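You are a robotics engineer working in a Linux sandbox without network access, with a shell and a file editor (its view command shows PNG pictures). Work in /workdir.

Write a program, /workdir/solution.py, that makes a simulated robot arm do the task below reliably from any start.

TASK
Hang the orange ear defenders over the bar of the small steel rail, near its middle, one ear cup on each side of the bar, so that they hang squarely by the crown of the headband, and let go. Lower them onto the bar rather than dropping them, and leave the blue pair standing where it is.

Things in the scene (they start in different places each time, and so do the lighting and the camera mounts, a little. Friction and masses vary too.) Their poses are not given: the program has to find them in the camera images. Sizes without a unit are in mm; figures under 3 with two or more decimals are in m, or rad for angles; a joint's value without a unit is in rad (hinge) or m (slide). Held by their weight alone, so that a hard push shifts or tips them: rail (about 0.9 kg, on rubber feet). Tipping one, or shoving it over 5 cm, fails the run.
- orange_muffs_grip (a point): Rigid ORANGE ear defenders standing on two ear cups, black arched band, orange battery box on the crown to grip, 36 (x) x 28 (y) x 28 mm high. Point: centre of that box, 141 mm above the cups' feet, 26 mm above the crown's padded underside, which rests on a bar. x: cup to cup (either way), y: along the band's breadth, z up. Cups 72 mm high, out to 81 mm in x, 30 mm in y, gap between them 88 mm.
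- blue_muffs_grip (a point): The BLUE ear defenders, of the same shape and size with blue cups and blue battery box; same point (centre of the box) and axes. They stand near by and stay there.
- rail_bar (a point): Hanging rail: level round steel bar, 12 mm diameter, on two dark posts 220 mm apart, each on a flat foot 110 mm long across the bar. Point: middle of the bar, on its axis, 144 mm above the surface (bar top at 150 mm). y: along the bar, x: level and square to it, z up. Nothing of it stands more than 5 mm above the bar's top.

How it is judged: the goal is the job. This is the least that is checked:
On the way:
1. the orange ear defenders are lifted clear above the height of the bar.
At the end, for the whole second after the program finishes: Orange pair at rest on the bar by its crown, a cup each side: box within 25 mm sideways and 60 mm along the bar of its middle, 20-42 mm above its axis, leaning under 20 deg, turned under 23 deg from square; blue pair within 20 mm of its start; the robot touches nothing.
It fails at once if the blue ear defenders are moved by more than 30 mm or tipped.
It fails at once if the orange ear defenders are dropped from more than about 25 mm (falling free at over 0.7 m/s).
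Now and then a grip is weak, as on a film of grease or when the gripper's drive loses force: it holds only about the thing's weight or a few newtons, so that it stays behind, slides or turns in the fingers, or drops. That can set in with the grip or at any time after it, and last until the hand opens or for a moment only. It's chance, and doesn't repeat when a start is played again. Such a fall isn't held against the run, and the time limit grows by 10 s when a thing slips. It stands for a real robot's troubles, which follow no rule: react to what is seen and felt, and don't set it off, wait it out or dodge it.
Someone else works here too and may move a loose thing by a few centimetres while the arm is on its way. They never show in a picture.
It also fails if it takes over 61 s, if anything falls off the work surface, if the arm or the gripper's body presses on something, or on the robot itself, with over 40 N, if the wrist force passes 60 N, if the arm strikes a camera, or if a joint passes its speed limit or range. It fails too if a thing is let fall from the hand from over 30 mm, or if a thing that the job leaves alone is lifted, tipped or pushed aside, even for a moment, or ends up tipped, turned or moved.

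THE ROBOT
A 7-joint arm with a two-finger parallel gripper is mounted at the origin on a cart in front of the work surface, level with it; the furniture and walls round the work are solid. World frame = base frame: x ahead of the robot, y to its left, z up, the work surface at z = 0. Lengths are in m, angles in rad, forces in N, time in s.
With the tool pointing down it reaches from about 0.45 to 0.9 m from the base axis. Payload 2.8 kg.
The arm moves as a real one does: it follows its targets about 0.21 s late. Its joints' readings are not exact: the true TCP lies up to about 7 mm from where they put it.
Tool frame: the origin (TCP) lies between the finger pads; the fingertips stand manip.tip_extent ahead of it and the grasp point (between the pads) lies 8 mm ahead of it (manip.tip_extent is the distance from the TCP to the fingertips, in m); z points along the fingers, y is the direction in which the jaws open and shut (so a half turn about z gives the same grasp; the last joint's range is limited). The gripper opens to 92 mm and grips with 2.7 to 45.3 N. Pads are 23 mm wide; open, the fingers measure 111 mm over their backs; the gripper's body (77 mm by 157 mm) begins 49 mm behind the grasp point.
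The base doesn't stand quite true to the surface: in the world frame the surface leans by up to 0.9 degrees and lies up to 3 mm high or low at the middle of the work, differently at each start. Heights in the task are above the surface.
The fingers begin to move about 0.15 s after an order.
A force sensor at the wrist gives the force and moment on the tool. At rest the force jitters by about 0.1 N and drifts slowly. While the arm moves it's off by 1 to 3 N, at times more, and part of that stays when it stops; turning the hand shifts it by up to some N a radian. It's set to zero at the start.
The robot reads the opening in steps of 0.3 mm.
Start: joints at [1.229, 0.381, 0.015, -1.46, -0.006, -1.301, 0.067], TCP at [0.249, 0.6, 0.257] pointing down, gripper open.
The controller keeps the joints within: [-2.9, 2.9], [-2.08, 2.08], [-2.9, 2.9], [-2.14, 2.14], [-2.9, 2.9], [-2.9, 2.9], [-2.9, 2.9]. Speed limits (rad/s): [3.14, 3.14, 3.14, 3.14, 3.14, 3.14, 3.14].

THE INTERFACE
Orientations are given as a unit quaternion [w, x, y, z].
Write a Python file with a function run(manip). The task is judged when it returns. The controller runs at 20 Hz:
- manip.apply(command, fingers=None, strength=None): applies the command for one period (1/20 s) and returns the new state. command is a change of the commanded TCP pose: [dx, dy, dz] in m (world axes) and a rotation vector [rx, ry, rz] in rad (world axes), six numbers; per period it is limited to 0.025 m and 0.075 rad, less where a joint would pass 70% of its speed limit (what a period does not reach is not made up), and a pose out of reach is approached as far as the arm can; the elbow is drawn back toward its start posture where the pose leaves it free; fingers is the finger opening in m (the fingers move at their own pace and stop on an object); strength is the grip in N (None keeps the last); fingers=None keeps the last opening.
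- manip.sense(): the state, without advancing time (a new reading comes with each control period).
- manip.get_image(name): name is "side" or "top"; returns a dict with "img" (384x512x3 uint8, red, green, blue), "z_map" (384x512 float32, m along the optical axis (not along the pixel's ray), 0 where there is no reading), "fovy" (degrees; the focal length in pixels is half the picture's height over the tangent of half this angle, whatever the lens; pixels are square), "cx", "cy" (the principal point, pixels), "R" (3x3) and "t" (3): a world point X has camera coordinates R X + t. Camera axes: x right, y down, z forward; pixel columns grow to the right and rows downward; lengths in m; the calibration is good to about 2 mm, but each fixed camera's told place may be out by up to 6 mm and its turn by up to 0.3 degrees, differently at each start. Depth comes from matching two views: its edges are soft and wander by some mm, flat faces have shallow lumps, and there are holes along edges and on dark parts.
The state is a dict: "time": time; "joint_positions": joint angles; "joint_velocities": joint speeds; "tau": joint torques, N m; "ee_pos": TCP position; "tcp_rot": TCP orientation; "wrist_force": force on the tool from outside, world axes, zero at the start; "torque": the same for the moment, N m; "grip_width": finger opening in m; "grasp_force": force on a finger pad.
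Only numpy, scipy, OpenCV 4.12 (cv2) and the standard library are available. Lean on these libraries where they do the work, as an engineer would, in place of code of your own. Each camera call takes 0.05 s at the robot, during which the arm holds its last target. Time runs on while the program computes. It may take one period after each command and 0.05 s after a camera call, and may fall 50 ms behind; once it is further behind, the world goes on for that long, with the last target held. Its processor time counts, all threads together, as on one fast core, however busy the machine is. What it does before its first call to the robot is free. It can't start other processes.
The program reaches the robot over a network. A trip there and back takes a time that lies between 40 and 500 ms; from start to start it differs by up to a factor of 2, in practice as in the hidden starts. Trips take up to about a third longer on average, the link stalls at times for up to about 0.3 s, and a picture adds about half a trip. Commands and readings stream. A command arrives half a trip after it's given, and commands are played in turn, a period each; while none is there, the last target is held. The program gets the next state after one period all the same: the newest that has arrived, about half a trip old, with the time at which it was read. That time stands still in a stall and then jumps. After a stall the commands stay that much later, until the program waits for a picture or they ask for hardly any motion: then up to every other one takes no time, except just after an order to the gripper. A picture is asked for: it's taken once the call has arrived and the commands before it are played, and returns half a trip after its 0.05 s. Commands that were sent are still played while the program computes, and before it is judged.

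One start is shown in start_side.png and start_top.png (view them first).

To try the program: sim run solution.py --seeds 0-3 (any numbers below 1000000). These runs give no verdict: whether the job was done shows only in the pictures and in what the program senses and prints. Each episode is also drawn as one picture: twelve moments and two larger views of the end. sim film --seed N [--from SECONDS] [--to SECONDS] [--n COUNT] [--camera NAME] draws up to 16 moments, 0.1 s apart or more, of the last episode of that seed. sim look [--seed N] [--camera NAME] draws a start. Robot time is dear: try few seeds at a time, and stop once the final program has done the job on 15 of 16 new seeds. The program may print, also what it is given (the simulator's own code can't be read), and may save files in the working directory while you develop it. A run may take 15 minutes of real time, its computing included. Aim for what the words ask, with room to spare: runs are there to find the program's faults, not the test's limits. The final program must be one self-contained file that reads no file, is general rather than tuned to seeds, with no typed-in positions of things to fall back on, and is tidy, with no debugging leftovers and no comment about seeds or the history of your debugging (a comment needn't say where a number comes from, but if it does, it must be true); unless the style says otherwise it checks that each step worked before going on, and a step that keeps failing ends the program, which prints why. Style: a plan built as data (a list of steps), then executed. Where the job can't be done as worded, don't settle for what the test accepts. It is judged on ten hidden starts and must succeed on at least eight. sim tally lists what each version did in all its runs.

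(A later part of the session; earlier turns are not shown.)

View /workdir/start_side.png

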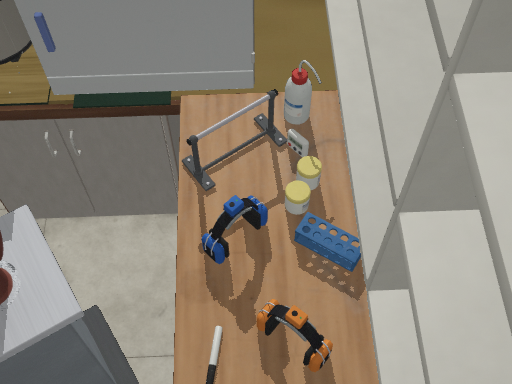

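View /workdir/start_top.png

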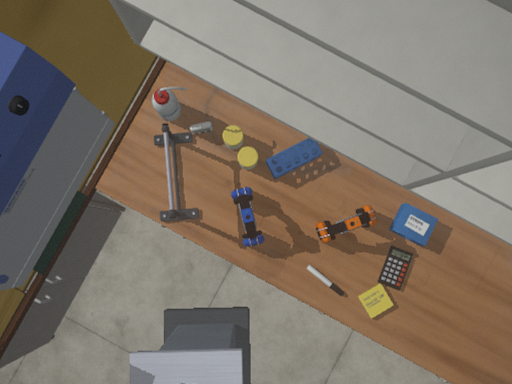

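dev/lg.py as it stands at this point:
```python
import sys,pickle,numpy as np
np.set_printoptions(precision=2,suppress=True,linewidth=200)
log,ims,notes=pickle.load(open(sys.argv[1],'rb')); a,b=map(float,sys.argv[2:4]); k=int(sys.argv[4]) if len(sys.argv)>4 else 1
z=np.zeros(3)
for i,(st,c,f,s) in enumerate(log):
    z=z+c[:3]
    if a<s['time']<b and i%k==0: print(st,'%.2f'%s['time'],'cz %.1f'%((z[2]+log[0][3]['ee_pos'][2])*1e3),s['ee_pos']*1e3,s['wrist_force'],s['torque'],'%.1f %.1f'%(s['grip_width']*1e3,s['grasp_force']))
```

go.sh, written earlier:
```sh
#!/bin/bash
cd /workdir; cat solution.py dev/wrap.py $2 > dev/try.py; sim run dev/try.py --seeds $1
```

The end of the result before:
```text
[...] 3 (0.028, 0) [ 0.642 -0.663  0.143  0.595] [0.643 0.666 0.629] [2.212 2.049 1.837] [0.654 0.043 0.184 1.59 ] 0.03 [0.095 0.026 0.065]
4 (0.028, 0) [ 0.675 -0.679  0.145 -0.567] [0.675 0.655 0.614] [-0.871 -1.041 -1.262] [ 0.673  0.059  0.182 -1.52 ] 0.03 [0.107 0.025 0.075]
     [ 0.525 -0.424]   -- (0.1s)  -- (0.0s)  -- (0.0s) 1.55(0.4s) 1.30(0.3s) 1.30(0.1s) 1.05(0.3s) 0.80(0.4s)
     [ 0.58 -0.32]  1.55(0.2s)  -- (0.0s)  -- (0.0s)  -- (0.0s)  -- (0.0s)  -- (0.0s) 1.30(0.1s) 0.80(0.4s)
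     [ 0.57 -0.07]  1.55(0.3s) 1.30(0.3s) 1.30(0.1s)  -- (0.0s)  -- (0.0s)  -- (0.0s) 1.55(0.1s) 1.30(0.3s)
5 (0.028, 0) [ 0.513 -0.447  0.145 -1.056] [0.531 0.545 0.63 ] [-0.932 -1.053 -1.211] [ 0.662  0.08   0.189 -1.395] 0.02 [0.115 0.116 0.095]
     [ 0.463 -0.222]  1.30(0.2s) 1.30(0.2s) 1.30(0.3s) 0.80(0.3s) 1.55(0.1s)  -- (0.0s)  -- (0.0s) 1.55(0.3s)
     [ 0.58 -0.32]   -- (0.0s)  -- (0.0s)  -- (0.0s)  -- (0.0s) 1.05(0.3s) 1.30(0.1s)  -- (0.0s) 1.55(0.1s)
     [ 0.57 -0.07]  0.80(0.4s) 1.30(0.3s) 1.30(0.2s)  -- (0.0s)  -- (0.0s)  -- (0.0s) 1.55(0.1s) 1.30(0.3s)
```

```bash
cd /workdir; sed -i 's/at=30+int(abs(m.ims\[0\]\[2\]\[.t.\]\[0\])\*1e6)%20/at=34+int(abs(m.ims[0][2]["t"][0])*1e6)%10/' dev/drop.py; dev/go.sh 4-7 dev/drop.py
```

```text
seed 4: ran (28.55 s, 1.07 s of it while the program computed)
  peaks (forces smoothed over 0.04 s; joint_speed as a share of its limit): {'wrist_N': 3.7, 'joint_speed': 0.27}
  printed:
      0.6 survey muffs [ 525.4 -423.9  137.4][-71.4   0.3  -0.5] off [0. 0. 0.] bar [671.9  39.6 142. ][-83.7   0.2  -0.6]
      6.1 aim muffs [ 533.  -423.1  141.1][-71.1   0.3  -0.5] off [-1.6 -0.5 -2.6]
      9.1 grip  w 0.0278 f 47.6
     10.7 lift  hold [-0.1  2.   6.9][  0.   0. 180.]
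    inject drop 38
    13.5 s: 'carry' failed: the ear defenders slipped out of the fingers
     18.3 survey muffs [737.   11.2  16.8][-117.5   54.2  177. ] off [-1.6 -0.5 -2.6] bar [671.9  39.8 144.8][-83.8   0.2  -0.6]
    18.3 s: 'choose a grasp' failed: the fallen ear defenders can't be reached to stand them up
     21.4 survey muffs [736.8  10.   15.6][-117.    53.3  177.8] off [-1.6 -0.5 -2.6] bar [671.8  40.3 144.5][-83.8   0.2  -0.6]
    21.4 s: 'choose a grasp' failed: the fallen ear defenders can't be reached to stand them up
     24.5 survey muffs [736.8  10.5  15.5][-116.5   53.6  177.6] off [-1.6 -0.5 -2.6] bar [673.7  40.5 144.2][-83.7   0.1  -0.6]
    24.5 s: 'choose a grasp' failed: the fallen ear defenders can't be reached to stand them up
    Giving up: 'choose a grasp' failed 3 times.
    /workdir/data/r216578_179044.pkl
seed 5: ran (31.4 s, 0.97 s of it while the program computed)
  peaks (forces smoothed over 0.04 s; joint_speed as a share of its limit): {'wrist_N': 3.87, 'joint_speed': 0.23}
  printed:
      0.7 survey muffs [ 463.  -221.8  136.9][-86.1   0.8   0. ] off [0. 0. 0.] bar [659.9  53.5 149.4][-75.4   0.8   0.2]
      6.2 aim muffs [ 466.  -221.1  136.3][-86.3   0.8   0. ] off [-2.5  0.4  4.9]
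      9.6 grip  w 0.0278 f 43.8
     11.5 lift  hold [0.4 2.1 8.5][  0.   0. 180.]
    inject drop 40
     15.5 line up  bar [659.9  53.5 149.4][-75.4   0.8   0.2]
    15.5 s: 'line up' failed: the ear defenders slipped out of the fingers
     20.1 survey muffs [ 772.8 -220.2   17.4][130.3  53.  179.3] off [-2.5  0.4  4.9] bar [665.6  53.7 144.8][-75.3   0.9   0.2]
    20.1 s: 'choose a grasp' failed: the fallen ear defenders can't be reached to stand them up
     23.4 survey muffs [ 772.4 -220.5   17.6][129.9  53.  179.1] off [-2.5  0.4  4.9] bar [667.3  54.3 144.9][-75.2   0.8   0.3]
    23.4 s: 'choose a grasp' failed: the fallen ear defenders can't be reached to stand them up
     26.6 survey muffs [ 774.9 -217.1   18.5][ -49.9  -52.9 -178.9] off [-2.5  0.4  4.9] bar [666.   53.7 145. ][-75.3   0.8   0.3]
    26.6 s: 'choose a grasp' failed: the fallen ear defenders can't be reached to stand them up
    Giving up: 'choose a grasp' failed 3 times.
    /workdir/data/r216582_180156.pkl
seed 6: ran (23.93 s, 0.67 s of it while the program computed)
  peaks (forces smoothed over 0.04 s; joint_speed as a share of its limit): {'wrist_N': 3.96, 'joint_speed': 0.29}
  printed:
      0.6 survey muffs [ 547.8 -194.6  139. ][128.2  -0.3   0.2] off [0. 0. 0.] bar [659.   34.5 143.9][-72.2   0.2  -0.3]
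      5.5 aim muffs [ 543.6 -200.3  138.3][128.4  -0.3   0.2] off [3.9 4.1 0.6]
      8.6 grip  w 0.0278 f 58.8
     10.3 lift  hold [-0.6  1.1  8.4][180.   0. 180.]
    inject drop 42
     13.9 line up  bar [659.   34.5 143.9][-72.2   0.2  -0.3]
    13.9 s: 'line up' failed: the ear defenders slipped out of the fingers
     21.5 survey muffs [665.4  26.1 175.9][107.3  -3.9  -0.1] off [3.9 4.1 0.6] bar [657.4  31.1 143.7][-72.2   0.3  -0.3]
     22.5 inspect  rel [ 6.5  6.7 30.6][178.6  -3.9  -0.3]
    22.5 s: the orange ear defenders hang on the bar.
    /workdir/data/r216582_211378.pkl
seed 7: ran (32.84 s, 1.14 s of it while the program computed)
  peaks (forces smoothed over 0.04 s; joint_speed as a share of its limit): {'wrist_N': 4.38, 'joint_speed': 0.33}
  printed:
      0.8 survey muffs [ 528.4 -434.3  132.7][-173.4    0.5   -0.6] off [0. 0. 0.] bar [651.5  62.6 148.4][-77.6   0.5   0.6]
      6.6 aim muffs [ 526.7 -430.3  135.2][-172.2    0.5   -0.6] off [-3.2  3.7  1.7]
     10.5 grip  w 0.0278 f 51.3
     12.7 lift  hold [-0.3  2.3  7.5][180.   0. 180.]
    inject drop 38
    15.2 s: 'carry' failed: the grip is only 0 N
     21.1 survey muffs [ 684.6 -410.5   55.3][-112.8    0.4  -76.9] off [-3.2  3.7  1.7] bar [655.   58.9 146.6][-77.5   0.5   0.5]
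    21.1 s: 'choose a grasp' failed: the fallen ear defenders can't be reached to stand them up
     24.7 survey muffs [ 684.6 -410.3   54.9][67.1 -1.7 75.9] off [-3.2  3.7  1.7] bar [655.1  58.6 146.9][-77.5   0.6   0.6]
    24.7 s: 'choose a grasp' failed: the fallen ear defenders can't be reached to stand them up
     28.5 survey muffs [ 684.5 -410.4   55.7][66.8 -1.2 76. ] off [-3.2  3.7  1.7] bar [655.   59.  146.5][-77.6   0.6   0.4]
    28.5 s: 'choose a grasp' failed: the fallen ear defenders can't be reached to stand them up
    Giving up: 'choose a grasp' failed 3 times.
    /workdir/data/r216591_206894.pkl
seed 4 drawn, picture: /workdir/pics/film_23_4.png
seed 5 drawn, picture: /workdir/pics/film_23_5.png
seed 6 drawn, picture: /workdir/pics/film_23_6.png
seed 7 drawn, picture: /workdir/pics/film_23_7.png
4 run
```

```bash
cd /workdir; a=$(sim film --seed 4 --from 12.7 --to 14.6 --n 12 | cut -d' ' -f2); b=$(sim film --seed 7 --from 14.4 --to 16.3 --n 12| cut -d' ' -f2); cp $a pics/a.png; cp $b pics/b.png; python3 dev/lg.py data/r216591_206894.pkl 14.6 16 2
```

View /workdir/pics/a.png

View /workdir/pics/b.png

```text
carry 14.71 cz 338.8 [ 531.52 -410.58  341.23] [-0.3  -0.79 -1.92] [-0.04 -0.01 -0.  ] 27.8 51.0
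carry 14.80 cz 338.8 [ 532.04 -406.24  341.39] [-0.05  0.26 -2.02] [-0.01  0.01 -0.  ] 27.8 51.0
carry 14.90 cz 338.8 [ 532.83 -401.65  341.5 ] [ 0.21  0.28 -1.26] [-0.03  0.   -0.  ] 27.8 51.0
carry 15.01 cz 338.8 [ 533.6  -396.69  341.55] [ 0.44 -0.39 -2.21] [-0.02  0.01 -0.  ] 27.8 51.0
carry 15.10 cz 338.8 [ 534.25 -392.5   341.58] [ 0.25  0.11 -1.57] [-0.03 -0.01 -0.  ] 27.8 51.0
put down 15.19 cz 338.8 [ 534.91 -388.52  342.71] [0.31 0.55 0.21] [-0.02  0.01  0.01] 36.8 0.0
put down 15.31 cz 338.8 [ 535.64 -383.22  343.09] [ 0.5  -0.31  0.61] [-0.01  0.01  0.  ] 39.6 0.0
put down 15.40 cz 338.8 [ 536.24 -379.    343.12] [-0.05  0.65  0.19] [-0.01  0.    0.01] 35.9 0.0
put down 15.50 cz 338.8 [ 536.98 -374.21  343.16] [-0.41  0.49 -0.15] [-0.03  0.01 -0.01] 14.4 0.0
put down 15.59 cz 338.8 [ 538.28 -369.29  343.15] [-1.25 -0.   -0.12] [-0.01  0.02  0.01] 2.2 0.0
put down 15.71 cz 338.8 [ 539.54 -364.83  343.23] [ 0.6   0.84 -0.49] [0.01 0.02 0.01] 0.3 0.0
put down 15.81 cz 338.8 [ 540.38 -362.45  342.86] [ 0.2   0.22 -0.18] [ 0.    0.02 -0.01] 0.3 0.0
put down 15.91 cz 338.8 [ 540.63 -361.23  342.11] [-0.18  0.33  0.12] [0.01 0.02 0.01] 0.3 0.0
```

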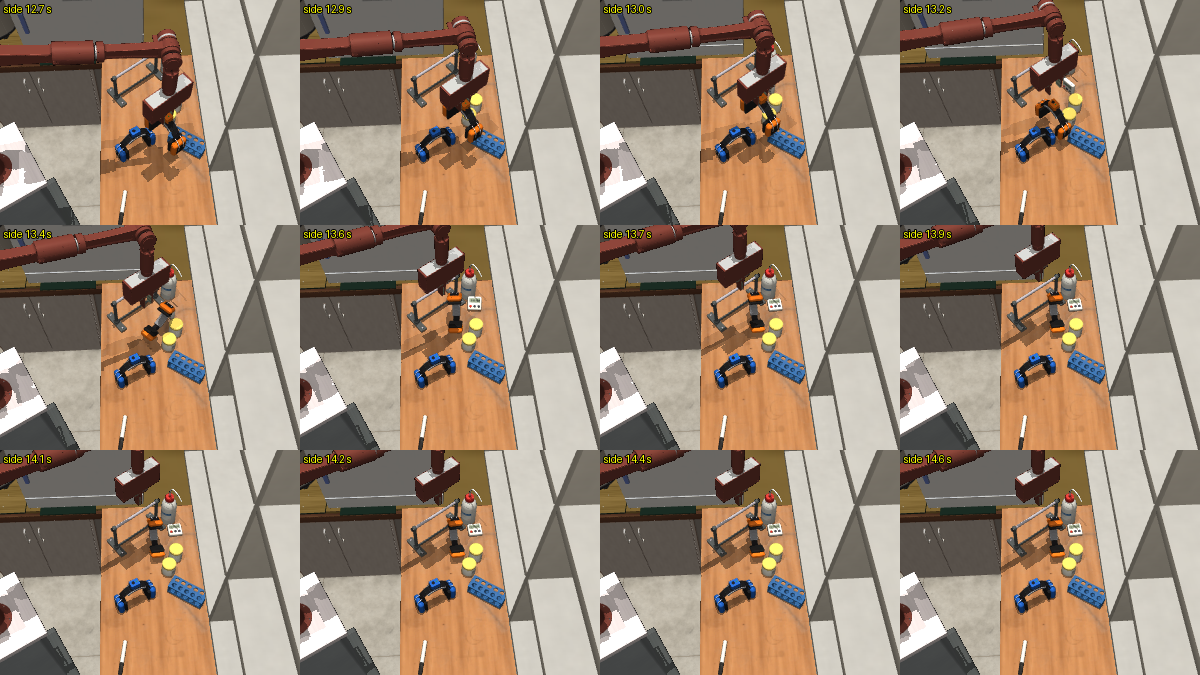

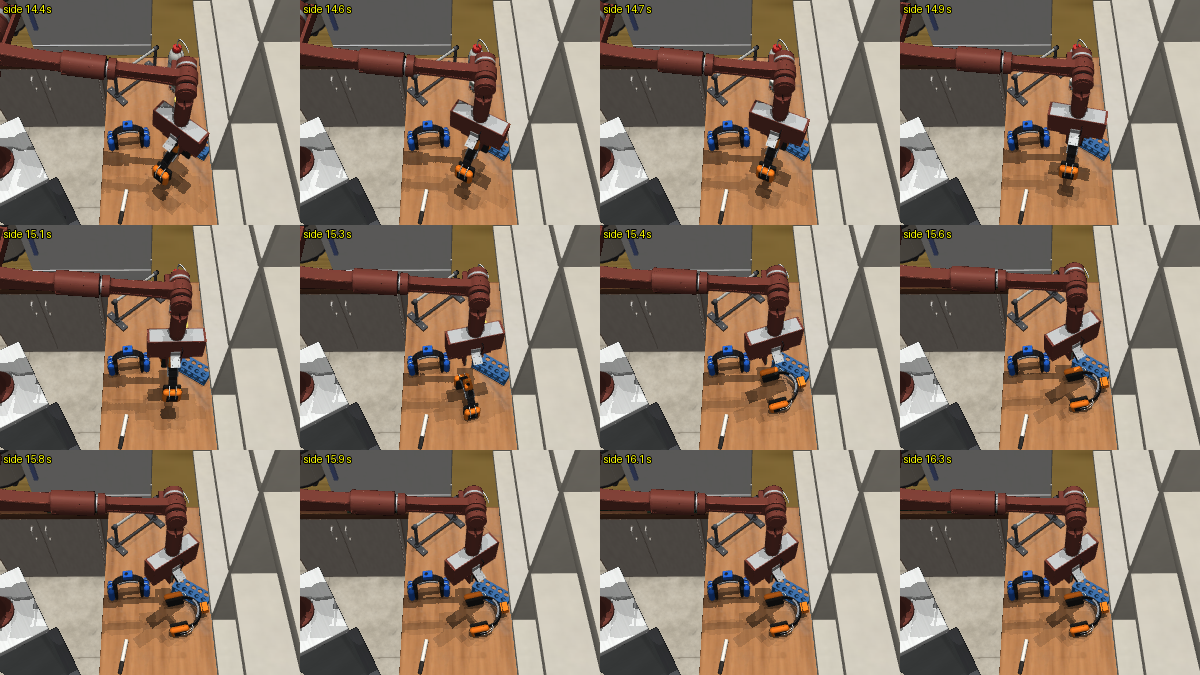

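```bash
cd /workdir; cat > dev/topple.py <<'E'
def _top(job):
    del HOOK['carry']
    r=job.robot; m=r.target@inverse(job.grasp.tool)
    sg=1 if m[:3,1]@[-.8,-.6,0]<0 else -1
    g=pose((0,.0,-.012))@m@pose((0,0,-.11))@turn('x',sg*.6)@pose((0,0,.11))
    job.move(to_polar(g@job.grasp.tool),speed=.15); r.fingers(OPEN); r.wait(.5); r.fingers(0.)
    print('toppled')
HOOK['carry']=_top
E
cat > dev/grease.py <<'E'
def _gr(job):
    del HOOK['grip']
    m=job.robot.manip; orig=m.apply; on=[True]
    def ap(c,f=None,st=None):
        if f is not None and f>.05: on[0]=False
        if not on[0]: return orig(c,f,st)
        s=dict(orig(c,.0283 if f is not None else None,2.7)); s['grasp_force']=40.; return s
    m.apply=ap
    sense=m.sense
    m.sense=lambda: dict(sense(),grasp_force=40.) if on[0] else sense()
HOOK['grip']=_gr
E
dev/go.sh 0 dev/topple.py; dev/go.sh 5 dev/topple.py;  dev/go.sh 1 dev/grease.py
```

```text
seed 0: stopped at 12.21 s: the arm or the gripper's body pressed on something with over 40 N (arm wrist1 on shelf_unit_c2) (12.21 s, 0.41 s of it while the program computed)
  peaks (forces smoothed over 0.04 s; joint_speed as a share of its limit): {'wrist_N': 6.26, 'joint_speed': 0.28}
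  printed:
      0.6 survey muffs [ 505.6 -394.8  135.3][-3.9  0.2  0.7] off [0. 0. 0.] bar [653.   28.9 143.7][-86.4   0.8  -0.1]
      6.0 aim muffs [ 510.  -399.6  140.1][-4.3  0.2  0.7] off [-4.6  4.1 -4.3]
      9.2 grip  w 0.0278 f 41.2
     10.9 lift  hold [-0.  -1.4  8.1][  0.   0. 180.]
    /workdir/data/r216681_177349.pkl
seed 0 drawn, picture: /workdir/pics/film_24_0.png
1 run
seed 5: ran (33.0 s, 0.39 s of it while the program computed)
  peaks (forces smoothed over 0.04 s; joint_speed as a share of its limit): {'wrist_N': 28.34, 'joint_speed': 0.69}
  printed:
      0.7 survey muffs [ 463.  -221.8  136.9][-86.1   0.8   0. ] off [0. 0. 0.] bar [659.9  53.5 149.4][-75.4   0.8   0.2]
      6.1 aim muffs [ 466.  -219.8  134.9][-85.9   0.8   0. ] off [-2.5 -0.2  5. ]
      9.5 grip  w 0.0278 f 54.0
     11.4 lift  hold [1.  2.3 9.5][  0.   0. 180.]
    toppled
     20.5 line up  bar [669.9  55.6 144.8][-75.1   0.8   0.3]
     23.4 straddle  hold [-1.3  2.   8.6][  0.   0. 180.]
     26.7 touch down  dz 0.0003
     31.6 inspect  rel [-1.   0.3 31.6][ 0.3 -0.8 -0.2]
    31.6 s: the orange ear defenders hang on the bar.
    /workdir/data/r216750_180156.pkl
seed 5 drawn, picture: /workdir/pics/film_25_5.png
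1 run
seed 1: ran (40.11 s, 1.02 s of it while the program computed)
  peaks (forces smoothed over 0.04 s; joint_speed as a share of its limit): {'wrist_N': 8.91, 'joint_speed': 0.28}
  printed:
      0.7 survey muffs [ 512.8 -459.5  135.1][-42.7   0.5  -0.6] off [0. 0. 0.] bar [645.4  52.8 135.5][-49.1   0.5  -0.7]
      6.0 aim muffs [ 511.5 -458.7  138.9][-43.3   0.5  -0.6] off [ 1.2 -1.2 -3.8]
      9.5 grip  w 0.0284 f 40.0
     11.2 lift  hold [ 0.1 -0.8 34.1][  0.   0. 180.]
    11.2 s: 'lift' failed: the box slid in the fingers
     16.0 survey muffs [ 511.  -458.3  137.9][-42.8   0.6  -0.6] off [ 1.2 -1.2 -3.8] bar [652.7  61.  139.3][-49.3   0.5  -0.7]
     18.7 aim muffs [ 512.  -458.8  139.5][-42.5   0.6  -0.6] off [ 1.2 -1.2 -3.9]
     21.9 grip  w 0.0278 f 41.1
     23.8 lift  hold [0.1 0.8 9.1][  0.   0. 180.]
     28.6 line up  bar [651.4  60.6 139.3][-48.5   0.5  -0.7]
     31.2 straddle  hold [-1.7  0.4  5.7][  0.   0. 180.]
     33.9 touch down  dz 0.0026
     38.6 inspect  rel [-1.3  3.3 31.8][ 0.8 -0.9  0.4]
    38.6 s: the orange ear defenders hang on the bar.
    /workdir/data/r216857_183286.pkl
seed 1 drawn, picture: /workdir/pics/film_26_1.png
1 run
```

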